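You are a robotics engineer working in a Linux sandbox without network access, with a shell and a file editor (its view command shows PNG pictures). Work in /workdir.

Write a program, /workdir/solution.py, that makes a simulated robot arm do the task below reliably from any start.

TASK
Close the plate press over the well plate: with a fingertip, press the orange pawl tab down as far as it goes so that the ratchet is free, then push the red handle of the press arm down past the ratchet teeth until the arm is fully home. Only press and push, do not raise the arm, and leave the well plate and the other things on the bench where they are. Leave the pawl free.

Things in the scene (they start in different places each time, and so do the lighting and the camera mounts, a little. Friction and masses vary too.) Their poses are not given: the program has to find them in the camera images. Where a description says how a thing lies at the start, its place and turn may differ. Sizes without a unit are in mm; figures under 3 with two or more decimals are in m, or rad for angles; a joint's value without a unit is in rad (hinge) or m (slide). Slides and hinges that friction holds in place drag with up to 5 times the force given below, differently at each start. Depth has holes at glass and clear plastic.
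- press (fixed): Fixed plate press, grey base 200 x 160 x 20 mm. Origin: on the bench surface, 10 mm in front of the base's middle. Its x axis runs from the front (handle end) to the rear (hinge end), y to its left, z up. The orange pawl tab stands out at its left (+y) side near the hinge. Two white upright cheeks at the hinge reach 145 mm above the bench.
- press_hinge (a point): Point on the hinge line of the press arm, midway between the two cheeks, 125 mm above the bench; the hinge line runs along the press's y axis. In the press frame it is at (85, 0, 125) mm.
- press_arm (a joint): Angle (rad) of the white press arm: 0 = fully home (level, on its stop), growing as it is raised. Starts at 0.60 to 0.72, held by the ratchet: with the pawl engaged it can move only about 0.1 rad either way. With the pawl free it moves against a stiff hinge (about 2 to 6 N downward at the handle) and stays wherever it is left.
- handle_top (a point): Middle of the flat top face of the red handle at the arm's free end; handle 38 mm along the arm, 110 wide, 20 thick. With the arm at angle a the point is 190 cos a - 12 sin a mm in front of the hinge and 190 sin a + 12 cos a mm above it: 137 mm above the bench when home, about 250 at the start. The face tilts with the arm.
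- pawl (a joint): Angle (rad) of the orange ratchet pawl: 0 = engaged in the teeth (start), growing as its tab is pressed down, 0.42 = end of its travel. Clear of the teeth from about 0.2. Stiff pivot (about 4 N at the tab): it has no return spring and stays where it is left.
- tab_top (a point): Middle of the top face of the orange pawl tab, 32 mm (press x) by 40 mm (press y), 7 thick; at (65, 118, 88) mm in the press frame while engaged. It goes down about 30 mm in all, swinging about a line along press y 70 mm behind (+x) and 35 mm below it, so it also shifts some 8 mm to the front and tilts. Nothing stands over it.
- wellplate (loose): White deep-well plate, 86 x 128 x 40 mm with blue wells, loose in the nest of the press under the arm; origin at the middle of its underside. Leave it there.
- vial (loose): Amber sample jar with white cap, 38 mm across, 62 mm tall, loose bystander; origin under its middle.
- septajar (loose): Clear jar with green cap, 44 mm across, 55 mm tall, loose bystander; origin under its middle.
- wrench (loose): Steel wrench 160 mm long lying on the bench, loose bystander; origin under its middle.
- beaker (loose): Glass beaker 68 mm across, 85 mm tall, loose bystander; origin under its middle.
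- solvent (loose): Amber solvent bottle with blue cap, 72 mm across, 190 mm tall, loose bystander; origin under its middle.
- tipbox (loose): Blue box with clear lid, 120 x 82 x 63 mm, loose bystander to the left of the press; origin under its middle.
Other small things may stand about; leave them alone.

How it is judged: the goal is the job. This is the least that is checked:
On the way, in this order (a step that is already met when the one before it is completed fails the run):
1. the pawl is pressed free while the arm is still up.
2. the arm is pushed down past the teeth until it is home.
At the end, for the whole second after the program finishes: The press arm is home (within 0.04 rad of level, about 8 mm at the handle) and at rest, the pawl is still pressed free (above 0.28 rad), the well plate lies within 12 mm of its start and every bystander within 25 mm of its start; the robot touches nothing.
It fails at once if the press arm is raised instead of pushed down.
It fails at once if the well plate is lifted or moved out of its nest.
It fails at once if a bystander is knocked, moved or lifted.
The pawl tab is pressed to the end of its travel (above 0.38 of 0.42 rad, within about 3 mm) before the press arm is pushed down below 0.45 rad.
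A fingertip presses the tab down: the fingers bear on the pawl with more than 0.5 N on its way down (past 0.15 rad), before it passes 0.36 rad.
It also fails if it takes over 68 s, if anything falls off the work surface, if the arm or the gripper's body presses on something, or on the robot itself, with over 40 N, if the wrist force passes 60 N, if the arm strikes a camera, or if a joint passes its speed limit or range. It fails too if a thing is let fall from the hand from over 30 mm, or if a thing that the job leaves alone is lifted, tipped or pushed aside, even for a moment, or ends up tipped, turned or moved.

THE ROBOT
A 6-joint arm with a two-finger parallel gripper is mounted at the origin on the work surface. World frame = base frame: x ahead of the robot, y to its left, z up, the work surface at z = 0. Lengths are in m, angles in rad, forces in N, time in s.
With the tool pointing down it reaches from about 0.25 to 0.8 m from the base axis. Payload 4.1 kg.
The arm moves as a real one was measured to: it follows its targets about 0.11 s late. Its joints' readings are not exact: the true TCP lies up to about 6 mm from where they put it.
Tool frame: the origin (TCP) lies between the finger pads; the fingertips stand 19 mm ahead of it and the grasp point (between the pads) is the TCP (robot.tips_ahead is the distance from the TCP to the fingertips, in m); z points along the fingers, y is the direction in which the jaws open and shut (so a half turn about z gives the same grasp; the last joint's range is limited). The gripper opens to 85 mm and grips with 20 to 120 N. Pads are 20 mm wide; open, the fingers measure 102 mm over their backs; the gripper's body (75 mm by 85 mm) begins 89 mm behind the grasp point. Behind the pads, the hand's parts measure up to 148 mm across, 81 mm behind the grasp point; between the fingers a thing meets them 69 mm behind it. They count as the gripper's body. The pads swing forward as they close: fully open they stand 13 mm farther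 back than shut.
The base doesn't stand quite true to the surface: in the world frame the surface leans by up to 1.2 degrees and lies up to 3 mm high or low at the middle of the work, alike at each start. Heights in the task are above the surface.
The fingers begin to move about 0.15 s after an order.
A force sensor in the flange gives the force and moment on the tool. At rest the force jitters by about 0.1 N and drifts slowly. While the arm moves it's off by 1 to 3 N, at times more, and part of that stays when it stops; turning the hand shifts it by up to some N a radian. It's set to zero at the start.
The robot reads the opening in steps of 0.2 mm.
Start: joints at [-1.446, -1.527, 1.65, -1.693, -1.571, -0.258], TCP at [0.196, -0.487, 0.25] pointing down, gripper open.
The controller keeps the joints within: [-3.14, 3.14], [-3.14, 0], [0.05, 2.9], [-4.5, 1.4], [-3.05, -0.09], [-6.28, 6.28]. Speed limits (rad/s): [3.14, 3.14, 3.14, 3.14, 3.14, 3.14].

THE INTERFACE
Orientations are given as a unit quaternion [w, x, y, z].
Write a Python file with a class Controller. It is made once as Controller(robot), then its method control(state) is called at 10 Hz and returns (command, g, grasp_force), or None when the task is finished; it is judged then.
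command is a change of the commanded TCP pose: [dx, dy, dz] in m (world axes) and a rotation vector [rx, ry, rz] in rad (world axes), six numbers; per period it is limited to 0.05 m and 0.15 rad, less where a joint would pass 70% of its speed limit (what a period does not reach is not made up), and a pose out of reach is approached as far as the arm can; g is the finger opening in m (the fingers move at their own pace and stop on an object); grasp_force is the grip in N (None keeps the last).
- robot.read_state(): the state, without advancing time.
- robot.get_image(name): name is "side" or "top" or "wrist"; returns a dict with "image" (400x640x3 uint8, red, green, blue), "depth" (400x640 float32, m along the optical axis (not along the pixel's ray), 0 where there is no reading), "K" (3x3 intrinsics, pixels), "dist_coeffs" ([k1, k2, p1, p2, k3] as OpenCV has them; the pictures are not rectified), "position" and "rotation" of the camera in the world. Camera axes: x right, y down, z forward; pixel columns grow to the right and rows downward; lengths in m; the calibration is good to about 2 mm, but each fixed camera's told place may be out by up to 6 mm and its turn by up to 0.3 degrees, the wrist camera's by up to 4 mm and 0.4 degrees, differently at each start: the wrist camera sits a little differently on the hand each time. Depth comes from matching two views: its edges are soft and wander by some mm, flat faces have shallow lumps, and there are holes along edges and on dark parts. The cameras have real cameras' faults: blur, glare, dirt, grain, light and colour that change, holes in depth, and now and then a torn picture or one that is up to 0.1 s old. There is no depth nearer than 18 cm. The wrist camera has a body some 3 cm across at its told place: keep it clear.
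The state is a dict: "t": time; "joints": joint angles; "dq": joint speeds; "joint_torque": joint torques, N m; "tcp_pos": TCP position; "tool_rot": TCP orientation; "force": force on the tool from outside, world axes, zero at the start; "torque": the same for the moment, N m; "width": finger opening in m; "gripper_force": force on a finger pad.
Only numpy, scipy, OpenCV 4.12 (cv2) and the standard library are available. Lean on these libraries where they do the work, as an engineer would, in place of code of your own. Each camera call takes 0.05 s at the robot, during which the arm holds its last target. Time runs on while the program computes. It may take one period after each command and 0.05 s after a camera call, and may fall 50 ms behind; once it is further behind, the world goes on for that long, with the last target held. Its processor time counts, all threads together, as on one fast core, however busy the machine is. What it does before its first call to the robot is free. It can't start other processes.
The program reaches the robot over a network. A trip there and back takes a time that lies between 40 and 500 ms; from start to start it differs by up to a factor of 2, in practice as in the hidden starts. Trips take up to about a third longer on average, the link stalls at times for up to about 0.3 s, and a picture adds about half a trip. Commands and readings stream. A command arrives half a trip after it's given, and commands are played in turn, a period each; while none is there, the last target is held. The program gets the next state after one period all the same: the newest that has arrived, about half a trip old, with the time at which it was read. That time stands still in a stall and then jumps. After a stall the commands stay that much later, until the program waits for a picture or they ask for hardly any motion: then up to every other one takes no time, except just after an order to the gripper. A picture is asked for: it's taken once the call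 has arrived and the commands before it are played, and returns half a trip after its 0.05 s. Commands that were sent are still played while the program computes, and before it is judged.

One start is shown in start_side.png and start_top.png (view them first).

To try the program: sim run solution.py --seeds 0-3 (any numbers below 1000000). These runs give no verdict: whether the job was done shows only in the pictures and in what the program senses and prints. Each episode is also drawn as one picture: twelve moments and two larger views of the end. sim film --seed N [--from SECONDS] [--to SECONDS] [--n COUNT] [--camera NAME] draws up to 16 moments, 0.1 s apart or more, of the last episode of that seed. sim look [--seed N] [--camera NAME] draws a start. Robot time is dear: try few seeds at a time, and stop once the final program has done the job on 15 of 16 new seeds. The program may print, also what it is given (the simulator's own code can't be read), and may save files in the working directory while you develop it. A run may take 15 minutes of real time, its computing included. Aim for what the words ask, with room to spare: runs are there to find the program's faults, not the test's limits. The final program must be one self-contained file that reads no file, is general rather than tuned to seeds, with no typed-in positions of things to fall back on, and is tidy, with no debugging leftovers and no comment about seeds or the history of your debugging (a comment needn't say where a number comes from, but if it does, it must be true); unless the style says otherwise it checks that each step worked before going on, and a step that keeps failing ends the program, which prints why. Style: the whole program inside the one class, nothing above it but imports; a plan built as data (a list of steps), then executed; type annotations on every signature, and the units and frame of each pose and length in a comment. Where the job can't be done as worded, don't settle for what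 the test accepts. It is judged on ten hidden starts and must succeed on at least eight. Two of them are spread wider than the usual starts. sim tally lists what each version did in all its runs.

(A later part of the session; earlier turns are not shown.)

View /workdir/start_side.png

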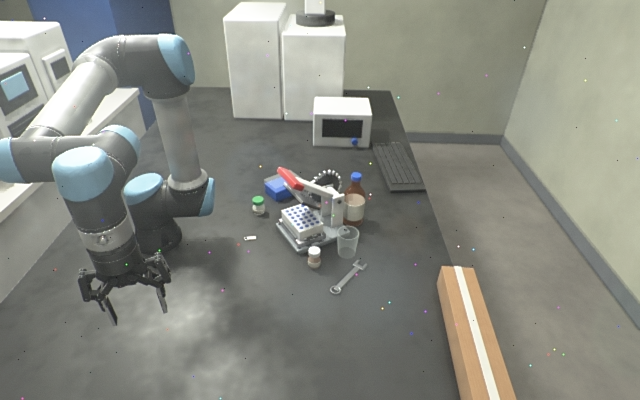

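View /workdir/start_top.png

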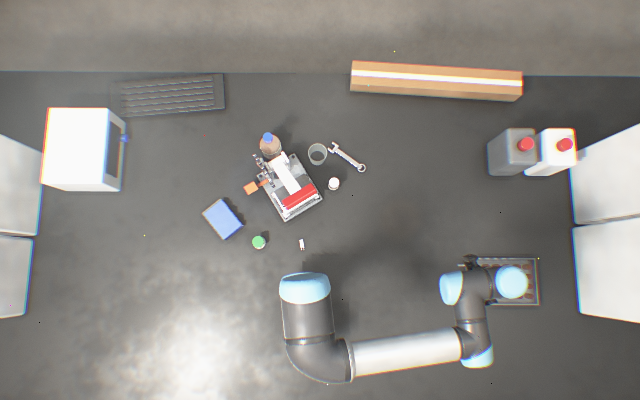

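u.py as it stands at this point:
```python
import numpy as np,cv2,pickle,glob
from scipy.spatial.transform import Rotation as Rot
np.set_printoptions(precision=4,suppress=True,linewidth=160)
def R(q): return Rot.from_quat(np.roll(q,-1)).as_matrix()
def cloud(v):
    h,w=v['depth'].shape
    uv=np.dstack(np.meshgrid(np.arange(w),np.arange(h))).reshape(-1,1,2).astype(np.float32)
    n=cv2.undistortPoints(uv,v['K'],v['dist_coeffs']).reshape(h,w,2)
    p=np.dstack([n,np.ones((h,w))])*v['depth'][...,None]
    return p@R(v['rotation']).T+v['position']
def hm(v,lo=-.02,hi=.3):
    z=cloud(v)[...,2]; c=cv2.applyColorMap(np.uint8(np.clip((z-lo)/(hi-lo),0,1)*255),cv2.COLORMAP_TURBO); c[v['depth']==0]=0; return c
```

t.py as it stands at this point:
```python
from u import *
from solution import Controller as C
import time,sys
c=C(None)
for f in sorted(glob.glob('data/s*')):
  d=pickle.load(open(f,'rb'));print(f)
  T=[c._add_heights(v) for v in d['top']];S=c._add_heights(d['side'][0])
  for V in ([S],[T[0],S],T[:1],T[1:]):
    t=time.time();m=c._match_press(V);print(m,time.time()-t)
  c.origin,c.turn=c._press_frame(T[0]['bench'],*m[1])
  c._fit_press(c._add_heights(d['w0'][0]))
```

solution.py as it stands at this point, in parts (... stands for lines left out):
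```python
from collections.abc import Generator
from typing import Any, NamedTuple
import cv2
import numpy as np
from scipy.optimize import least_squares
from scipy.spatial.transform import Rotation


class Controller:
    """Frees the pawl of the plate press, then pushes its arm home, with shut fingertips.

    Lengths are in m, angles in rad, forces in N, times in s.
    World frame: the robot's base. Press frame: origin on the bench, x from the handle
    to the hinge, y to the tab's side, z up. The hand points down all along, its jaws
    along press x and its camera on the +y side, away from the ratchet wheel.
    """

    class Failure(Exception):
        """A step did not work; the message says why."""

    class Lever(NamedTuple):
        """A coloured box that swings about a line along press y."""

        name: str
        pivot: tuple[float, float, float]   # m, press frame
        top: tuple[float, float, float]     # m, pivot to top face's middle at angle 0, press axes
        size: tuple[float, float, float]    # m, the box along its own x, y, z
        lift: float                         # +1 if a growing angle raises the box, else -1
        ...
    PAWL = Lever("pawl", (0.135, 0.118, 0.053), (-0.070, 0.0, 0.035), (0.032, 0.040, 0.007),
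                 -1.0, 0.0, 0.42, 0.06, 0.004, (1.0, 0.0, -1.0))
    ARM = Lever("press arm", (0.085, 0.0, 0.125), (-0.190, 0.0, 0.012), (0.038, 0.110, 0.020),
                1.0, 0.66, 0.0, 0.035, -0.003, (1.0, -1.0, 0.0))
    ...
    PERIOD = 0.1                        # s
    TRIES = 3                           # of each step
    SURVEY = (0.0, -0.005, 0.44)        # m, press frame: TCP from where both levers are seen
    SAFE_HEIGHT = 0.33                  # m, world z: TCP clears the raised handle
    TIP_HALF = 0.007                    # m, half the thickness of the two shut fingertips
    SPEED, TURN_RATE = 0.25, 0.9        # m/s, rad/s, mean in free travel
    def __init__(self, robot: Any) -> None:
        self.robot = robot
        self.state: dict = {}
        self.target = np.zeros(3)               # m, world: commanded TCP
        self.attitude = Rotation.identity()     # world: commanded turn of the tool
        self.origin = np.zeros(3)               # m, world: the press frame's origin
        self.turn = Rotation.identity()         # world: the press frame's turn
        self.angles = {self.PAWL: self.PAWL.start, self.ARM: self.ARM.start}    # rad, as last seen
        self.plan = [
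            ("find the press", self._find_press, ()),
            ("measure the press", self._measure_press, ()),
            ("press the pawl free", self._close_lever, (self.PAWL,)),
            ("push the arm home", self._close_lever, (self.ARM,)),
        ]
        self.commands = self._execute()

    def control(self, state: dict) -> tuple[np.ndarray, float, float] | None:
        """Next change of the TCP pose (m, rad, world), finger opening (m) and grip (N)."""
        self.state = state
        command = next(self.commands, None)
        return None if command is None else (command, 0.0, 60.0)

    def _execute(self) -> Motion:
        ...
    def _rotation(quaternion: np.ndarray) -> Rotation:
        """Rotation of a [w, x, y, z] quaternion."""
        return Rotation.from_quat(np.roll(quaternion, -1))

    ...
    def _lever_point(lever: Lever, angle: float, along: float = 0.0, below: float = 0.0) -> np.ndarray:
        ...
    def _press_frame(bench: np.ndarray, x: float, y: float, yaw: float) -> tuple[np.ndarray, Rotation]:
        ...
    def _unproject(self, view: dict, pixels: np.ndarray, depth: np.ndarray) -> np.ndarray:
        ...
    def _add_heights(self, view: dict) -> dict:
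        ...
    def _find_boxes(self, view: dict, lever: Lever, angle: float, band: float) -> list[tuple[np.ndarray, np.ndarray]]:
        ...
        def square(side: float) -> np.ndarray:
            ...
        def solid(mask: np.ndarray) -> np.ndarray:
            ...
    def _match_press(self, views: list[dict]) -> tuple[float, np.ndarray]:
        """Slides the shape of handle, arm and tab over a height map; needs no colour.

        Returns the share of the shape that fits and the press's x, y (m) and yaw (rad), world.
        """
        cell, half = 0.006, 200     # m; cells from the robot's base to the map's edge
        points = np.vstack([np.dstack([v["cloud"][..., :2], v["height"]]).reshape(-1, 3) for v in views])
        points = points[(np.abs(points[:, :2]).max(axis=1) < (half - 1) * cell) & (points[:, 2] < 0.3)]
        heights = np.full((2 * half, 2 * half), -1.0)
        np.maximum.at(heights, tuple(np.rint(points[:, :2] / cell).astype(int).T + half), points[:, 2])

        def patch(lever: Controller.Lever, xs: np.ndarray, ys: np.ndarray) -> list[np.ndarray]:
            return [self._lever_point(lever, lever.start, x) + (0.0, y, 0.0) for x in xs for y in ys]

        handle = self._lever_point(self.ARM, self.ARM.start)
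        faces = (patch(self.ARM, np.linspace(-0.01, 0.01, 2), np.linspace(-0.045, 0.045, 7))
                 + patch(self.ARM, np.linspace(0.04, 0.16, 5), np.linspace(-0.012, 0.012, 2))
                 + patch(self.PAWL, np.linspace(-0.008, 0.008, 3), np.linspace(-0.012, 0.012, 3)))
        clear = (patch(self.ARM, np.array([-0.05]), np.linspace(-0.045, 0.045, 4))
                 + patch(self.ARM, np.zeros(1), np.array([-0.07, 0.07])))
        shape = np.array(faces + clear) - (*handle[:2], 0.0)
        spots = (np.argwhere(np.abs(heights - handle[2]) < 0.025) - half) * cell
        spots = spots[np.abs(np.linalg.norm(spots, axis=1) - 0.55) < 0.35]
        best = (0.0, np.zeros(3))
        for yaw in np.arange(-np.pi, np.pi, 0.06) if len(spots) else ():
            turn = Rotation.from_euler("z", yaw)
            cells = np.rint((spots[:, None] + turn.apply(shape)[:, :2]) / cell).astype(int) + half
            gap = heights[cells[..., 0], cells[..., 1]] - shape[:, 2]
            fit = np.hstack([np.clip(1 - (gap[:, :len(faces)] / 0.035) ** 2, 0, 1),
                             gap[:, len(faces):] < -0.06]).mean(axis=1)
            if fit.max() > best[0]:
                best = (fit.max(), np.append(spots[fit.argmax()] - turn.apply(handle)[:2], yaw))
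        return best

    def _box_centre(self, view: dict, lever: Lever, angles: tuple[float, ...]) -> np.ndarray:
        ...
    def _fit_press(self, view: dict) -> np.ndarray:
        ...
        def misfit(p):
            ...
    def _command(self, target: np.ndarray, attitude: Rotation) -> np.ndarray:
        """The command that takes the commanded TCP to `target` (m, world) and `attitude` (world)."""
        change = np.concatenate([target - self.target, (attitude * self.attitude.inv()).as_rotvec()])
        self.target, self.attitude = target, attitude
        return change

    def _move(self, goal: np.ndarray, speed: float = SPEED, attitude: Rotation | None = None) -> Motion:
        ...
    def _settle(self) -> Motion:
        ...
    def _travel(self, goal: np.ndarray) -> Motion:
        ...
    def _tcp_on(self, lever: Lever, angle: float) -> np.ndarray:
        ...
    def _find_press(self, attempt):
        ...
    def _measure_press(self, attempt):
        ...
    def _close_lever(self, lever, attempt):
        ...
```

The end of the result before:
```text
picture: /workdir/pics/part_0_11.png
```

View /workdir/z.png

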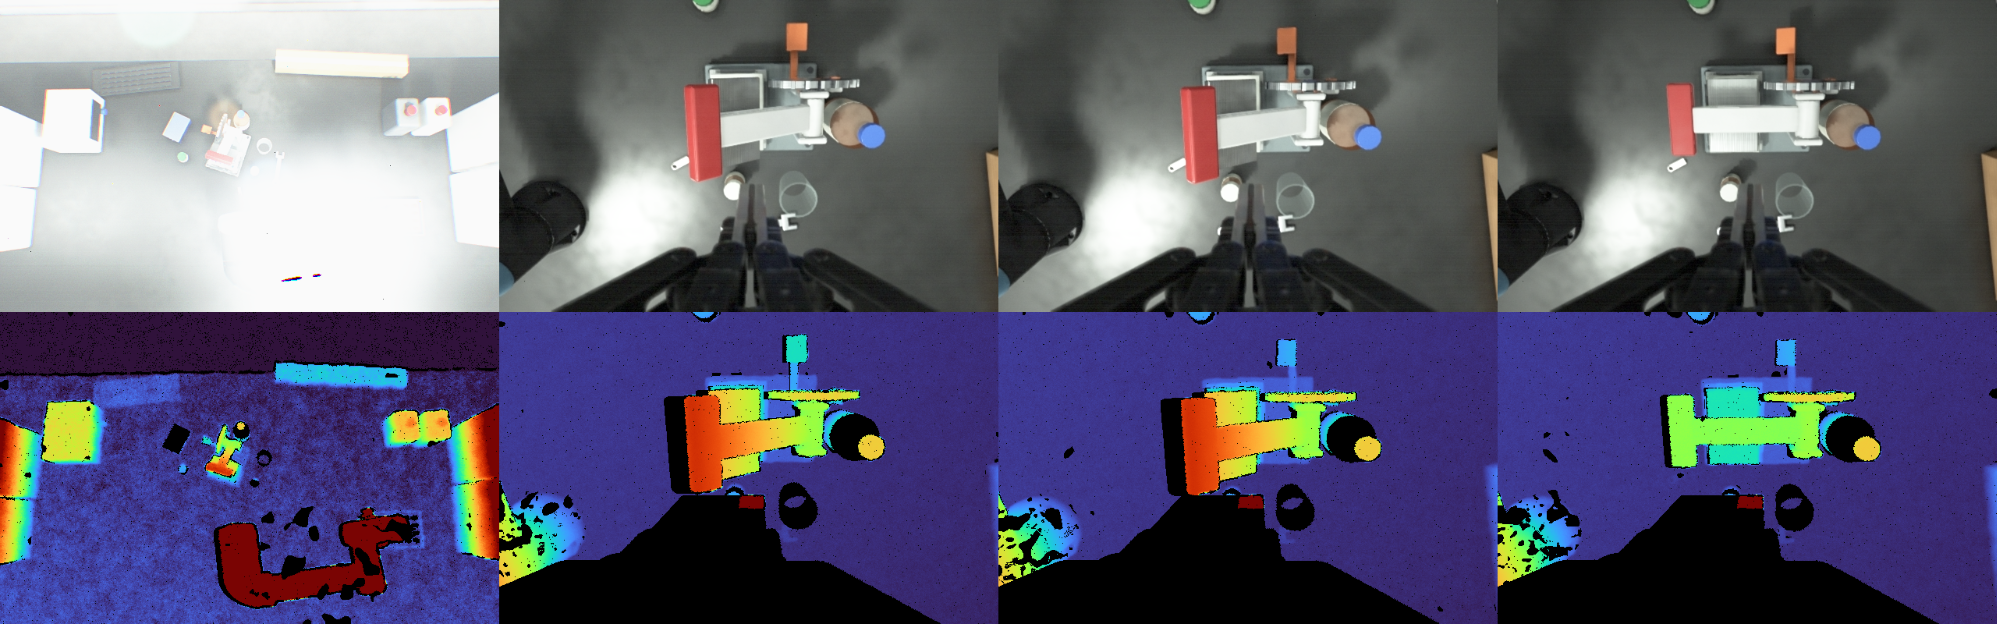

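```bash
cd /workdir; cat > solution.py <<'E'
from collections.abc import Generator
from typing import Any, NamedTuple

import cv2
import numpy as np
from scipy.optimize import least_squares
from scipy.spatial.transform import Rotation


class Controller:
    """Frees the pawl of the plate press, then pushes its arm home, with shut fingertips.

    Lengths are in m, angles in rad, forces in N, times in s.
    World frame: the robot's base. Press frame: origin on the bench, x from the handle
    to the hinge, y to the tab's side, z up. The hand points down all along, its jaws
    along press x and its camera on the +y side, away from the ratchet wheel.
    """

    class Failure(Exception):
        """A step did not work; the message says why."""

    class Lever(NamedTuple):
        """A coloured box that swings about a line along press y."""

        name: str
        pivot: tuple[float, float, float]   # m, press frame
        top: tuple[float, float, float]     # m, press axes: pivot to top face's middle at angle 0
        size: tuple[float, float, float]    # m, along the box's own x, y, z
        tint: tuple[float, float, float]    # weights of red, green, blue that bring out its colour
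        lift: float                         # +1 if a growing angle raises the box, else -1
        start: float                        # rad, middle of the range it starts in
        end: float                          # rad, the stop it is pushed to
        slack: float                        # rad, how far off the stop it may look when done
        aim: float                          # m, along the box's x: pushed point from the middle
        speed: float                        # m/s, of the stroke
        creep: float                        # m/s, while feeling for the stop

    class View(NamedTuple):
        """A picture with its depth turned into points."""

        picture: dict                       # as robot.get_image gives it
        cloud: np.ndarray                   # m, world: a point for each pixel, NaN in holes
        bench: np.ndarray                   # m, world: the plane z = bench . (x, y, 1)

    Motion = Generator[np.ndarray, None, Any]   # yields one command a period

    PAWL = Lever("pawl", pivot=(0.135, 0.118, 0.053), top=(-0.070, 0.0, 0.035),
                 size=(0.032, 0.040, 0.007), tint=(1.0, 0.0, -1.0), lift=-1.0,
                 start=0.0, end=0.42, slack=0.04, aim=0.004, speed=0.015, creep=0.0025)
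    ARM = Lever("press arm", pivot=(0.085, 0.0, 0.125), top=(-0.190, 0.0, 0.012),
                size=(0.038, 0.110, 0.020), tint=(1.0, -1.0, 0.0), lift=1.0,
                start=0.66, end=0.0, slack=0.025, aim=-0.003, speed=0.035, creep=0.0015)
    LEVERS = (PAWL, ARM)

    PERIOD = 0.1            # s
    TRIES = 3               # of each step
    LAST_RETRY = 50.0       # s, a later retry would run out of time
    GRIP = 60.0             # N, holds the fingers together
    TIP_HALF = 0.007        # m, half the thickness of the two shut fingertips
    SPEED = 0.25            # m/s, mean in free travel
    TURN_RATE = 0.9         # rad/s, mean in free travel
    HOVER = 0.26            # m, world z of the TCP: clears the ratchet wheel and the bystanders
    CLIMB = 0.06            # m, least vertical move onto and off a lever
    VIEW_REACH = 0.66       # m, from the base axis: farthest TCP at the viewpoints' height
    VIEWPOINTS = ((0.0, -0.005, 0.44), (-0.06, 0.01, 0.44), (0.04, -0.02, 0.42))  # m, press frame: TCP
    RUN_UP = 0.014          # m, along the arc: gap to the lever when the stroke starts
    STOP_ZONE = 0.008       # m, along the arc: the stop is felt for this far either side of its place
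    STOP_FORCE = 7.0        # N, rise over the lever's drag that marks the stop
    MAX_FORCE = 42.0        # N, ends any stroke

    def __init__(self, robot: Any) -> None:
        self.robot = robot
        self.state: dict = {}
        self.target = np.zeros(3)               # m, world: commanded TCP
        self.attitude = Rotation.identity()     # world: commanded turn of the tool
        self.origin = np.zeros(3)               # m, world: the press frame's origin
        self.turn = Rotation.identity()         # world: the press frame's turn
        self.angles = {lever: lever.start for lever in self.LEVERS}     # rad, as last seen
        self.drags = {lever: 0.0 for lever in self.LEVERS}              # N, felt while it moved
        self.plan = [
            ("find the press", self._find_press, ()),
            ("measure the press", self._measure_press, ()),
            ("press the pawl free", self._work_lever, (self.PAWL,)),
            ("push the arm home", self._work_lever, (self.ARM,)),
        ]
        self.commands = self._execute()

    def control(self, state: dict) -> tuple[np.ndarray, float, float] | None:
        """Next change of the TCP pose (m, rad, world), finger opening (m) and grip (N)."""
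        self.state = state
        command = next(self.commands, None)
        return None if command is None else (command, 0.0, self.GRIP)

    def _execute(self) -> Motion:
        """Runs the plan; each step checks itself, and one that keeps failing ends the program."""
        self._adopt_reading()
        for name, step, arguments in self.plan:
            for attempt in range(1, self.TRIES + 1):
                try:
                    yield from step(*arguments)
                    break
                except self.Failure as failure:
                    if attempt == self.TRIES or self.state["t"] > self.LAST_RETRY:
                        print(f"Stopped, could not {name}: {failure}.")
                        return
                    print(f"Trying again to {name}: {failure}.")
        print("Done: the press arm is home and the pawl is free.")

    # ------------------------------------------------------------------- steps

    def _find_press(self) -> Motion:
        """Places the press roughly, with the top camera and if need be the side one too."""
        yield np.zeros(6)
        views = []
        for camera, needed in (("top", 0.8), ("side", 0.65)):
            views.append(self._take_view(camera))
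            share, pose = self._match_press(views)
            if share > needed:
                self.origin, self.turn = self._press_frame(views[0].bench, *pose)
                return
        raise self.Failure(f"nothing has its shape (best match {share:.0%})")

    def _measure_press(self) -> Motion:
        """Fits the press frame and the arm's angle to tab and handle as the wrist camera sees them."""
        bench, centres = yield from self._survey()

        def misfit(guess: np.ndarray) -> np.ndarray:
            """Error (m, world) of both centres for x, y (m, world), yaw and arm angle (rad)."""
            origin, turn = self._press_frame(bench, *guess[:3])
            boxes = [self._box_centre(self.PAWL, self.PAWL.start), self._box_centre(self.ARM, guess[3])]
            return (origin + turn.apply(boxes) - centres).ravel()

        fit = least_squares(misfit, [*self.origin[:2], self.turn.as_euler("ZYX")[0], self.ARM.start])
        error = np.abs(fit.fun).max()
        if error > 0.005:
            raise self.Failure(f"tab and handle miss its shape by {error * 1000:.0f} mm")
        self.origin, self.turn = self._press_frame(bench, *fit.x[:3])
        self.angles[self.ARM] = fit.x[3]
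        print(f"Press at {self.origin.round(3)} m, turned {fit.x[2]:.2f} rad, "
              f"arm at {fit.x[3]:.2f} rad (fit within {error * 1000:.1f} mm).")

    def _work_lever(self, lever: Lever) -> Motion:
        """Pushes the lever onto its stop, lets go, and checks by touch and sight that it is there."""
        radius = np.linalg.norm(lever.top)
        stroke = abs(self.angles[lever] - lever.end) * radius + self.RUN_UP
        yield from self._travel(self._tcp_on(lever, stroke))
        if self.state["width"] > 0.005:
            raise self.Failure("the fingers are not shut")
        felt_stop = yield from self._push(lever, stroke)
        _, centres = yield from self._survey()
        self.angles = {each: self._angle_of(each, centre) for each, centre in zip(self.LEVERS, centres)}
        print(f"Seen: pawl at {self.angles[self.PAWL]:.3f} rad, arm at {self.angles[self.ARM]:.3f} rad.")
        if not felt_stop:
            raise self.Failure("its stop was not felt")
        for each in (self.PAWL, lever):
            if each.lift * (self.angles[each] - each.end) > each.slack:
                raise self.Failure(f"the {each.name} is short of its stop")

    # ---------------------------------------------------------------- geometry

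    @staticmethod
    def _rotation(quaternion: np.ndarray) -> Rotation:
        """Rotation of a [w, x, y, z] quaternion."""
        return Rotation.from_quat(np.roll(quaternion, -1))

    @staticmethod
    def _press_frame(bench: np.ndarray, x: float, y: float, yaw: float) -> tuple[np.ndarray, Rotation]:
        """Origin (m, world) and turn of a press on the bench at x, y (m, world) and yaw (rad)."""
        lean = Rotation.from_rotvec((bench[1], -bench[0], 0.0))
        return np.array([x, y, bench @ (x, y, 1.0)]), lean * Rotation.from_euler("z", yaw)

    @staticmethod
    def _lever_point(lever: Lever, angle: float, offset: tuple[float, float, float]) -> np.ndarray:
        """Point (m, press frame) at `offset` (m, box axes) from the top face's middle."""
        return lever.pivot + Rotation.from_euler("y", lever.lift * angle).apply(np.add(lever.top, offset))

    def _box_centre(self, lever: Lever, angle: float) -> np.ndarray:
        """Centre (m, press frame) of the lever's box at `angle` (rad)."""
        return self._lever_point(lever, angle, (0.0, 0.0, -lever.size[2] / 2))

    def _angle_of(self, lever: Lever, centre: np.ndarray) -> float:
        """Angle (rad) at which the lever's box has the height of `centre` (m, world)."""
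        x, _, z = self._box_centre(lever, 0.0) - lever.pivot
        rise = self.turn.inv().apply(centre - self.origin)[2] - lever.pivot[2]
        return lever.lift * (np.arcsin(np.clip(rise / np.hypot(x, z), -1, 1)) - np.arctan2(z, -x))

    def _tcp_on(self, lever: Lever, to_go: float) -> np.ndarray:
        """TCP (m, world) with the fingertips on the lever, `to_go` (m, along the arc) from its stop.

        The face is tilted, so the tips touch it with their edge on its higher side.
        """
        angle = lever.end + lever.lift * to_go / np.linalg.norm(lever.top)
        tips = self._lever_point(lever, angle, (lever.aim, 0.0, 0.0)) + (lever.lift * self.TIP_HALF, 0.0, 0.0)
        return self.origin + self.turn.apply(tips + (0.0, 0.0, self.robot.tips_ahead))

    # -------------------------------------------------------------- perception

    def _unproject(self, picture: dict, pixels: np.ndarray, depth: np.ndarray | float) -> np.ndarray:
        """Points (m, world) of pixels (column, row) at `depth` (m, along the optical axis)."""
        pixels = pixels.reshape(-1, 1, 2).astype(np.float32)
        rays = cv2.convertPointsToHomogeneous(cv2.undistortPoints(pixels, picture["K"], picture["dist_coeffs"]))
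        points = rays[:, 0] * np.reshape(depth, (-1, 1))
        return self._rotation(picture["rotation"]).apply(points) + picture["position"]

    def _take_view(self, camera: str) -> View:
        """Takes a picture and fits the bench's plane to the low points within the arm's reach."""
        picture = self.robot.get_image(camera)
        depth = np.where(picture["depth"] > 0, picture["depth"], np.nan)
        rows, columns = np.indices(depth.shape)
        cloud = self._unproject(picture, np.dstack([columns, rows]), depth).reshape(*depth.shape, 3)
        low = cloud[::8, ::8].reshape(-1, 3)
        low = low[(np.abs(low[:, 2]) < 0.035) & (np.hypot(low[:, 0], low[:, 1]) < 0.9)]    # m, world
        if len(low) < 100:
            raise self.Failure(f"the {camera} camera does not see the bench")

        def misfit(plane: np.ndarray) -> np.ndarray:
            """Height (m, world) of the plane over the low points."""
            return low[:, :2] @ plane[:2] + plane[2] - low[:, 2]

        return self.View(picture, cloud, least_squares(misfit, np.zeros(3), loss="cauchy", f_scale=0.003).x)

    def _match_press(self, views: list[View]) -> tuple[float, np.ndarray]:
        """Slides the shape of handle, arm and tab over a height map, so glare does not matter.

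        Returns the share of the shape that fits, and the press's x, y (m, world) and yaw (rad).
        """
        cell, half = 0.006, 200         # m; cells from the robot's base to the map's edge
        heights = np.full((2 * half, 2 * half), -1.0)   # m, above the bench
        for view in views:
            points = view.cloud.reshape(-1, 3)
            points = points[(np.abs(points[:, :2]).max(axis=1) < (half - 1) * cell) & (points[:, 2] < 0.3)]
            cells = np.rint(points[:, :2] / cell).astype(int) + half
            np.maximum.at(heights, tuple(cells.T), points[:, 2] - points[:, :2] @ view.bench[:2] - view.bench[2])

        def patch(lever: Controller.Lever, xs: Any, ys: Any) -> list[np.ndarray]:
            """Grid (m, press frame) in the plane of the lever's top face; xs, ys in m, box axes."""
            return [self._lever_point(lever, lever.start, (x, y, 0.0)) for x in xs for y in ys]

        solid = (patch(self.ARM, (-0.01, 0.01), np.linspace(-0.045, 0.045, 7))
                 + patch(self.ARM, np.linspace(0.04, 0.16, 5), (-0.012, 0.012))
                 + patch(self.PAWL, (-0.008, 0.0, 0.008), (-0.012, 0.0, 0.012)))
        empty = patch(self.ARM, (-0.05,), np.linspace(-0.045, 0.045, 4)) + patch(self.ARM, (0.0,), (-0.07, 0.07))
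        handle = self._lever_point(self.ARM, self.ARM.start, (0.0, 0.0, 0.0))
        shape = np.array(solid + empty) - (*handle[:2], 0.0)
        spots = (np.argwhere(np.abs(heights - handle[2]) < 0.025) - half) * cell    # m, world: handle high
        spots = spots[np.linalg.norm(spots, axis=1) < 0.9]
        if not len(spots):
            raise self.Failure("nothing stands as high as its handle")
        best_share, best_pose = 0.0, np.zeros(3)
        for yaw in np.arange(-np.pi, np.pi, 0.06):
            turn = Rotation.from_euler("z", yaw)
            cells = np.rint((spots[:, None] + turn.apply(shape)[:, :2]) / cell).astype(int) + half
            gap = heights[cells[..., 0], cells[..., 1]] - shape[:, 2]               # m, map over shape
            shares = np.hstack([np.clip(1 - (gap[:, :len(solid)] / 0.035) ** 2, 0, 1),
                                gap[:, len(solid):] < -0.06]).mean(axis=1)
            if shares.max() > best_share:
                best_share = shares.max()
                best_pose = np.append(spots[shares.argmax()] - turn.apply(handle)[:2], yaw)
        return best_share, best_pose

    def _see_box(self, view: View, lever: Lever) -> np.ndarray:
        """Centre (m, world) of the lever's box: depth marks it on its arc, colour outlines it."""
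        x, y, z = (self.turn.inv().apply(view.cloud.reshape(-1, 3) - self.origin) - lever.pivot).T
        lowest = self._box_centre(lever, lever.end)[2] - lever.pivot[2] - 0.02      # m, over the pivot
        on_arc = ((np.abs(np.hypot(x, z) - np.linalg.norm(lever.top)) < lever.size[0] / 2 + 0.015)
                  & (np.abs(y) < lever.size[1] / 2 + 0.02) & (x < 0) & (z > lowest))
        depth = view.picture["depth"]
        on_arc = on_arc.reshape(depth.shape)
        if on_arc.sum() < 100:
            raise self.Failure(f"there is no depth on the {lever.name}")
        pixel = np.median(depth[on_arc]) / view.picture["K"][0, 0]                  # m a pixel

        def morph(mask: np.ndarray, operation: int, side: float) -> np.ndarray:
            """The mask after an OpenCV operation with a square of `side` (m, on the box)."""
            square = np.ones((2 * max(1, round(side / pixel / 2)) + 1,) * 2, np.uint8)
            return cv2.morphologyEx(mask.astype(np.uint8), operation, square)

        around = morph(on_arc, cv2.MORPH_DILATE, 0.024) > 0
        tint = cv2.GaussianBlur(cv2.medianBlur(view.picture["image"], 3) @ np.float32(lever.tint), (0, 0), 0.8)
        tint = np.clip(tint + 60, 0, 255).astype(np.uint8)
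        split, _ = cv2.threshold(tint[around], 0, 255, cv2.THRESH_OTSU)
        coloured = morph(around & (tint > split), cv2.MORPH_CLOSE, 0.004)
        # The opening drops the tab's thin stem.
        count, labels, stats, _ = cv2.connectedComponentsWithStats(morph(coloured, cv2.MORPH_OPEN, 0.018))
        if count < 2:
            raise self.Failure(f"the {lever.name}'s colour is not seen")
        box = labels == 1 + np.argmax(stats[1:, cv2.CC_STAT_AREA])
        core = (morph(box, cv2.MORPH_ERODE, 0.004) > 0) & on_arc
        if core.sum() < 0.2 * box.sum():
            raise self.Failure(f"there is too little depth on the {lever.name}")
        face = self._unproject(view.picture, cv2.findNonZero(box.astype(np.uint8)),
                               np.median(depth[core]) + lever.size[2] / 2)
        sides = np.sqrt(12 * np.linalg.eigvalsh(np.cov(face.T))[1:])                # m, short and long
        if np.any(np.abs(sides / lever.size[:2] - 1) > (0.4, 0.25)):
            raise self.Failure(f"the {lever.name} looks {(sides * 1000).round()} mm in size")
        return face.mean(axis=0)

    def _survey(self) -> Motion:
        """Looks from above, from another viewpoint if need be, until two pictures agree.

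        Returns the bench's plane and the centres of tab and handle (m, world).
        """
        reason = "no two pictures agree"
        for viewpoint in self.VIEWPOINTS:
            goal = self.origin + self.turn.apply(viewpoint)
            goal[:2] *= min(1.0, self.VIEW_REACH / np.linalg.norm(goal[:2]))
            yield from self._travel(goal)
            earlier = []
            for _ in range(3):
                try:
                    view = self._take_view("wrist")
                    centres = np.array([self._see_box(view, lever) for lever in self.LEVERS])
                except self.Failure as failure:
                    reason = str(failure)
                    continue
                for other in earlier:
                    if np.abs(centres - other).max() < 0.002:
                        return view.bench, (centres + other) / 2
                earlier.append(centres)
            print(f"Poor view: {reason}.")
        raise self.Failure(reason)

    # ------------------------------------------------------------------ motion

    def _adopt_reading(self) -> None:
        """Takes the pose that the resting arm reads (m, world) as the commanded one."""
        self.target = np.array(self.state["tcp_pos"])
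        self.attitude = self._rotation(self.state["tool_rot"])

    def _command(self, target: np.ndarray, attitude: Rotation) -> np.ndarray:
        """The command that takes the commanded TCP to `target` (m, world) and `attitude` (world)."""
        change = np.concatenate([target - self.target, (attitude * self.attitude.inv()).as_rotvec()])
        self.target, self.attitude = target, attitude
        return change

    def _move(self, goal: np.ndarray, attitude: Rotation) -> Motion:
        """Straight, smooth move of the TCP to `goal` (m, world) and `attitude` (world)."""
        start, start_attitude = self.target, self.attitude
        swing = (attitude * start_attitude.inv()).as_rotvec()
        duration = max(np.linalg.norm(goal - start) / self.SPEED, np.linalg.norm(swing) / self.TURN_RATE)
        periods = 3 + int(duration / self.PERIOD)
        for share in (1 - np.cos(np.linspace(0, np.pi, periods + 1)[1:])) / 2:
            yield self._command(start + share * (goal - start), Rotation.from_rotvec(share * swing) * start_attitude)

    def _travel(self, goal: np.ndarray) -> Motion:
        """Takes the TCP to `goal` (m, world), leaving and reaching low places vertically, and rests."""
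        attitude = self.turn * Rotation.from_euler("ZX", (np.pi / 2, np.pi))

        def overhead(place: np.ndarray) -> list[np.ndarray]:
            """The waypoint (m, world) above a low place (m, world); none for a high one."""
            above = np.append(place[:2], max(place[2] + self.CLIMB, self.HOVER))
            return [above] if place[2] < self.HOVER + self.CLIMB else []

        for waypoint in overhead(self.target):
            yield from self._move(waypoint, self.attitude)
        for waypoint in overhead(goal) + [goal]:
            yield from self._move(waypoint, attitude)
        for _ in range(25):
            yield np.zeros(6)
            if np.linalg.norm(self.state["tcp_pos"] - goal) < 0.001 and np.abs(self.state["dq"]).max() < 0.01:
                return
        self._adopt_reading()
        raise self.Failure(f"the hand does not reach {goal.round(3)} m")

    def _push(self, lever: Lever, to_go: float) -> Motion:
        """Follows the lever's arc from `to_go` (m) before its stop; returns whether the stop was felt.

        The stroke learns the lever's drag. The stop is stiff and the readings come late,
        so near it the hand creeps, and it waits whenever no new reading has come.
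        """
        tare, last_time = self.state["force"], None
        forces = []     # N, against the stroke, before the stop's zone
        while to_go > -self.STOP_ZONE - 0.003:      # m, with room for the robot's give
            if self.state["t"] == last_time:
                yield np.zeros(6)
                continue
            last_time = self.state["t"]
            back = self._tcp_on(lever, to_go + 0.001) - self._tcp_on(lever, to_go)
            load = self.state["force"] - tare
            force = load @ back / np.linalg.norm(back)
            drag = max(self.drags[lever], np.median(forces[-10:]) if forces else 0.0)
            near = to_go <= self.STOP_ZONE
            if near:
                self.drags[lever] = drag
            else:
                forces.append(force)
            if np.linalg.norm(load) > self.MAX_FORCE or (near and force > drag + self.STOP_FORCE):
                print(f"The {lever.name} dragged {drag:.1f} N and held {force:.1f} N "
                      f"{to_go * 1000:.1f} mm before its expected stop.")
                return near
            to_go -= np.clip(2.0 * (to_go - self.STOP_ZONE) + lever.creep, lever.creep, lever.speed) * self.PERIOD
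            yield self._command(self._tcp_on(lever, to_go), self.attitude)
        return False
E
cat > t.py <<'E'
from u import *
from solution import Controller as C
import time,sys
class Rb:
  tips_ahead=.019
  def get_image(s,n): return s.v
rb=Rb();c=C(rb)
def view(v): rb.v=v; return c._take_view('x')
def sets():
  for f in sorted(glob.glob('data/s*')):
    d=pickle.load(open(f,'rb')); yield f,d['top'][0],d['w0'][:1]
  for f in sorted(glob.glob('data/r*')):
    V=pickle.load(open(f,'rb'))[0]; yield f,V[0][1],[v for n,v in V if n=='wrist']
rng=np.random.default_rng(0)
for f,top,W in sets():
  T=view(top);m=c._match_press([T]);c.origin,c.turn=c._press_frame(T.bench,*m[1])
  cl=T.cloud.copy();cl[np.linalg.norm(cl[...,:2]-c.origin[:2],axis=2)<.2]=np.nan
  print(f,m,'false',c._match_press([T._replace(cloud=cl)])[0])
  for w in W:
    out=[]
    for gain,add,sd in((1,0,0),(.3,0,6),(2.5,60,3),(2,140,3),(4,100,3)):
      v=view({**w,'image':np.uint8(np.clip(w['image']*float(gain)+add+rng.normal(0,sd,w['image'].shape),0,250))})
      try:
        p=np.array([c._see_box(v,l) for l in c.LEVERS])
        if gain==1: p0=p; out.append(p.ravel())
        else: out.append(round(np.abs(p-p0).max()*1000,1))
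      except c.Failure as e: out.append(str(e))
    print('  ',*out,sep=' | ')
E
python3 t.py
rm pics/look_*; for s in $(seq 30 69); do sim look --seed $s --camera wrist; done > looks.txt; python3 -c "
from u import *
F=[l.split()[1] for l in open('looks.txt')]
I=[cv2.putText(cv2.resize(cv2.imread(f),(240,150)),str(30+i),(5,20),0,.6,(0,0,255),2) for i,f in enumerate(F)]
cv2.imwrite('z.png',cv2.vconcat([cv2.hconcat(I[i:i+8]) for i in range(0,40,8)]))"
```

View /workdir/z.png

```text
data/s1799219315094.pkl (np.float64(0.9713827431670851), array([ 0.5709, -0.0487, -0.5616])) false 0.2056056961036583
   | [ 0.6957  0.0283  0.0738  0.526  -0.0046  0.2362] | 0.4 | the pawl's colour is not seen | the pawl's colour is not seen | the pawl's colour is not seen
data/s1799219315776.pkl (np.float64(0.9530662114036804), array([ 0.5372, -0.0261, -0.1416])) false 0.24238853825872125
   | [ 0.6202  0.0905  0.0798  0.4807 -0.0129  0.2374] | 0.6 | 0.5 | the pawl's colour is not seen | the pawl's colour is not seen
data/s1799219315839.pkl (np.float64(0.9716714267973092), array([ 0.5718, -0.0329, -0.2616])) false 0.19846746215742314
   | [ 0.6557  0.0642  0.0789  0.5034 -0.0124  0.2435] | 0.1 | the pawl's colour is not seen | the pawl looks [53. 81.] mm in size | the pawl looks [53. 81.] mm in size
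data/s1799219315986.pkl (np.float64(0.9394460247782204), array([0.5092, 0.1844, 0.3984])) false 0.20428368390003962
   | [0.5222 0.3105 0.0815 0.4606 0.1508 0.2465] | 0.5 | 0.5 | the pawl's colour is not seen | the pawl's colour is not seen
data/r1799219491397_6507.pkl (np.float64(0.9460421822706857), array([ 0.4748,  0.0717, -0.3216])) false 0.2138576391740533
   | [0.5797 0.1642 0.0789 0.4258 0.0903 0.2445] | 0.4 | the pawl looks [20. 20.] mm in size | the pawl's colour is not seen | the pawl's colour is not seen
   | [0.5726 0.1658 0.0476 0.4259 0.0901 0.2445] | 0.1 | the pawl's colour is not seen | the pawl's colour is not seen | the pawl's colour is not seen
   | [0.5724 0.1654 0.0474 0.3801 0.104  0.1223] | 0.4 | the pawl's colour is not seen | the pawl's colour is not seen | the pawl's colour is not seen
```

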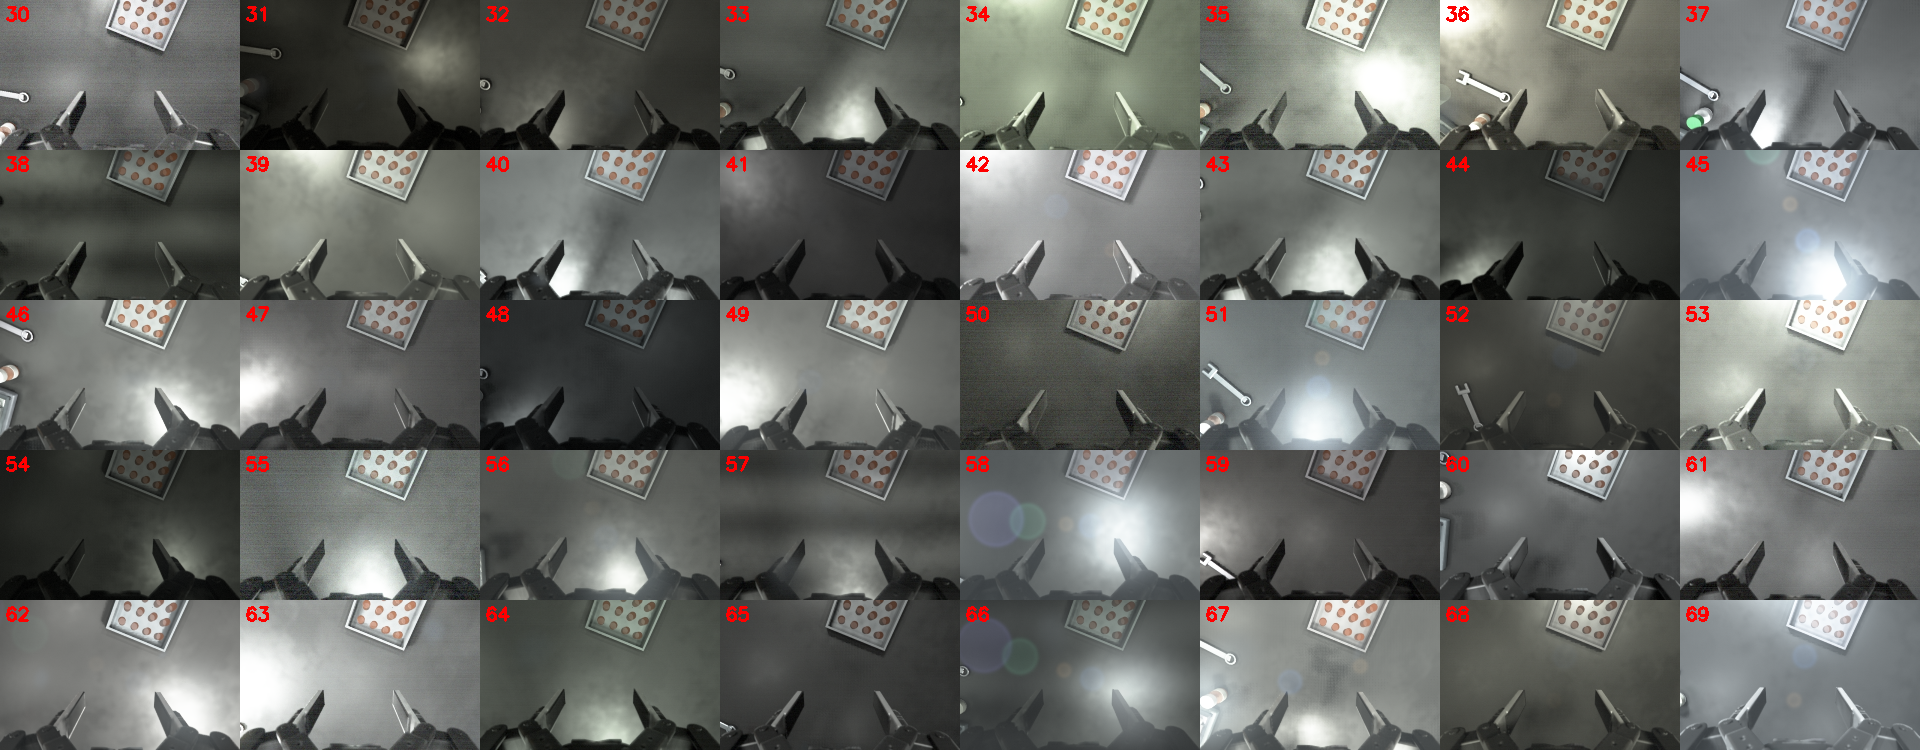

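```bash
cd /workdir; python3 - <<'E'
s=open('solution.py').read()
a=s.index('        coloured = morph(around');b=s.index('    def _survey')
s=s[:a]+'''        for outline in (around & (tint > split), on_arc):
            # The closing fills specks; the opening drops the tab's thin stem.
            outline = morph(morph(outline, cv2.MORPH_CLOSE, 0.004), cv2.MORPH_OPEN, 0.018)
            count, labels, stats, _ = cv2.connectedComponentsWithStats(outline)
            if count < 2:
                continue
            box = labels == 1 + np.argmax(stats[1:, cv2.CC_STAT_AREA])
            core = (morph(box, cv2.MORPH_ERODE, 0.004) > 0) & on_arc
            if core.sum() < 0.2 * box.sum():
                continue
            face = self._unproject(view.picture, cv2.findNonZero(box.astype(np.uint8)),
                                   np.median(depth[core]) + lever.size[2] / 2)
            sides = np.sqrt(12 * np.linalg.eigvalsh(np.cov(face.T))[1:])            # m, short and long
            if np.all(np.abs(sides / lever.size[:2] - 1) < (0.35, 0.2)):
                return face.mean(axis=0)
        raise self.Failure(f"nothing of the right size is seen on the {lever.name}")

'''+s[b:]
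s=s.replace('''"""Centre (m, world) of the lever's box: depth marks it on its arc, colour outlines it."""''','''"""Centre (m, world) of the lever's box.

        Depth marks it on its arc and colour outlines it; where glare hides the colour, depth does both.
        """''')
s=s.replace('(("top", 0.8), ("side", 0.65))','(("top", 0.8), ("side", 0.55))')
open('solution.py','w').write(s)
E
python3 t.py; cat solution.py hook.py > dev.py; sim run dev.py --seeds 42,48,58,63
```

```text
data/s1799219315094.pkl (np.float64(0.9713827431670851), array([ 0.5709, -0.0487, -0.5616])) false 0.2056056961036583
   | [ 0.6957  0.0283  0.0738  0.526  -0.0046  0.2362] | 0.4 | 2.7 | 2.7 | 2.7
data/s1799219315776.pkl (np.float64(0.9530662114036804), array([ 0.5372, -0.0261, -0.1416])) false 0.24238853825872125
   | [ 0.6202  0.0905  0.0798  0.4807 -0.0129  0.2374] | 0.6 | 0.5 | 1.4 | 4.9
data/s1799219315839.pkl (np.float64(0.9716714267973092), array([ 0.5718, -0.0329, -0.2616])) false 0.19846746215742314
   | [ 0.6557  0.0642  0.0789  0.5034 -0.0124  0.2435] | 0.1 | 3.6 | 3.6 | 3.6
data/s1799219315986.pkl (np.float64(0.9394460247782204), array([0.5092, 0.1844, 0.3984])) false 0.20428368390003962
   | [0.5222 0.3105 0.0815 0.4606 0.1508 0.2465] | 0.5 | 0.5 | 4.9 | nothing of the right size is seen on the press arm
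data/r1799219491397_6507.pkl (np.float64(0.9460421822706857), array([ 0.4748,  0.0717, -0.3216])) false 0.2138576391740533
   | [0.5797 0.1642 0.0789 0.4258 0.0903 0.2445] | 0.4 | 2.3 | 2.3 | 2.3
   | [0.5726 0.1658 0.0476 0.4259 0.0901 0.2445] | 0.1 | 2.3 | 2.3 | 2.3
   | [0.5724 0.1654 0.0474 0.3801 0.104  0.1223] | 0.4 | 2.8 | 2.8 | 2.8
seed 42: ran (35.75 s)
  peaks (forces smoothed over 0.04 s; joint_speed as a share of its limit): {'wrist_N': 27.56, 'joint_speed': 0.36}
  printed:
    Press at [ 0.577 -0.102 -0.005] m, turned 0.15 rad, arm at 0.65 rad (fit within 0.5 mm).
    The pawl dragged 12.8 N and held 20.8 N -5.6 mm before its expected stop.
    Seen: pawl at 0.421 rad, arm at 0.645 rad.
    The press arm dragged 3.6 N and held 11.5 N -1.4 mm before its expected stop.
    Seen: pawl at 0.419 rad, arm at -0.000 rad.
    Done: the press arm is home and the pawl is free.
    data/r1799219818430_9971.pkl
seed 48: ran (34.18 s)
  peaks (forces smoothed over 0.04 s; joint_speed as a share of its limit): {'wrist_N': 23.79, 'joint_speed': 0.34}
  printed:
    Press at [ 0.541 -0.082 -0.005] m, turned 0.02 rad, arm at 0.64 rad (fit within 0.5 mm).
    The pawl dragged 12.8 N and held 20.1 N -4.3 mm before its expected stop.
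    Seen: pawl at 0.424 rad, arm at 0.636 rad.
    The press arm dragged 4.0 N and held 11.8 N -0.5 mm before its expected stop.
    Seen: pawl at 0.421 rad, arm at -0.001 rad.
    Done: the press arm is home and the pawl is free.
    data/r1799219818467_9972.pkl
seed 58: ran (36.8 s)
  peaks (forces smoothed over 0.04 s; joint_speed as a share of its limit): {'wrist_N': 27.94, 'joint_speed': 0.32}
  printed:
    Press at [ 0.49   0.091 -0.003] m, turned -0.16 rad, arm at 0.65 rad (fit within 0.3 mm).
    The pawl dragged 13.0 N and held 21.2 N -5.8 mm before its expected stop.
    Seen: pawl at 0.419 rad, arm at 0.650 rad.
    The press arm dragged 3.8 N and held 12.6 N -1.8 mm before its expected stop.
    Seen: pawl at 0.419 rad, arm at 0.000 rad.
    Done: the press arm is home and the pawl is free.
    data/r1799219818361_9977.pkl
seed 63: ran (32.32 s)
  peaks (forces smoothed over 0.04 s; joint_speed as a share of its limit): {'wrist_N': 15.89, 'joint_speed': 0.34}
  printed:
    Press at [ 0.56   0.099 -0.006] m, turned -0.13 rad, arm at 0.67 rad (fit within 0.3 mm).
    The pawl dragged 5.7 N and held 12.8 N -2.3 mm before its expected stop.
    Seen: pawl at 0.428 rad, arm at 0.673 rad.
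    The press arm dragged 4.1 N and held 13.1 N 0.9 mm before its expected stop.
    Seen: pawl at 0.429 rad, arm at 0.000 rad.
    Done: the press arm is home and the pawl is free.
    data/r1799219818436_9975.pkl
seed 42 drawn, picture: /workdir/pics/film_10_42.png
seed 48 drawn, picture: /workdir/pics/film_10_48.png
seed 58 drawn, picture: /workdir/pics/film_10_58.png
seed 63 drawn, picture: /workdir/pics/film_10_63.png
4 run
```

```bash
cd /workdir; cat > tr.py <<'E'
from u import *
import sys
for f in sorted(glob.glob('data/r*'))[-int(sys.argv[1]):]:
  V,T,o,turn=pickle.load(open(f,'rb'))
  P=turn.inv().apply(np.array([s['tcp_pos'] for s,_ in T])-o)-[0,0,.019];F=turn.inv().apply([s['force'] for s,_ in T]);t=np.array([s['t'] for s,_ in T])
  i=np.where((P[:,1]>.11)&(P[:,2]<.099))[0];f0=F[i[0]];k=i[F[i,2]-f0[2]>2.5]
  m=k[np.argmax(F[k,2])]
  w=V[1][1];s=T[np.argmax(P[:,2])][0]
  print(f,'contact',P[k[0]]*1000,'end',P[m]*1000,F[m]-f0,'t',t[k[0]],t[m],'maxdt',np.diff(t[i]).max())
E
python3 tr.py 5; sim film --seed 58 --from 7.5 --to 15 --n 4 --camera wrist; sim film --seed 58 --from 21 --to 32 --n 6 --camera wrist
```

```text
data/r1799219491397_6507.pkl contact [ 62.9449 118.0565  89.6382] end [ 54.4936 118.1336  59.7728] [-6.7785 -5.6453 29.5461] t 8.7167 17.025 maxdt 0.21669999999999945
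data/r1799219818361_9977.pkl contact [ 61.3912 117.9693  86.8327] end [ 53.8629 118.1034  54.5164] [-9.4899 -3.6254 24.996 ] t 8.675 16.0667 maxdt 0.17499999999999893
data/r1799219818430_9971.pkl contact [ 61.262  118.0223  86.3561] end [ 53.6799 117.8354  54.6331] [-11.6235   2.2972  25.3463] t 8.8167 16.0167 maxdt 0.21669999999999945
data/r1799219818436_9975.pkl contact [ 62.6875 118.077   89.1198] end [ 54.31   117.8033  57.5789] [-0.9119 -3.5008 13.8322] t 8.3083 14.4083 maxdt 0.125
data/r1799219818467_9972.pkl contact [ 61.5136 118.0148  86.8686] end [ 53.8876 117.7953  55.7805] [-7.9751 -0.7183 22.4359] t 8.95 15.55 maxdt 0.17499999999999893
picture: /workdir/pics/part_1_58.png
picture: /workdir/pics/part_2_58.png
```

View /workdir/pics/part_1_58.png

View /workdir/pics/part_2_58.png

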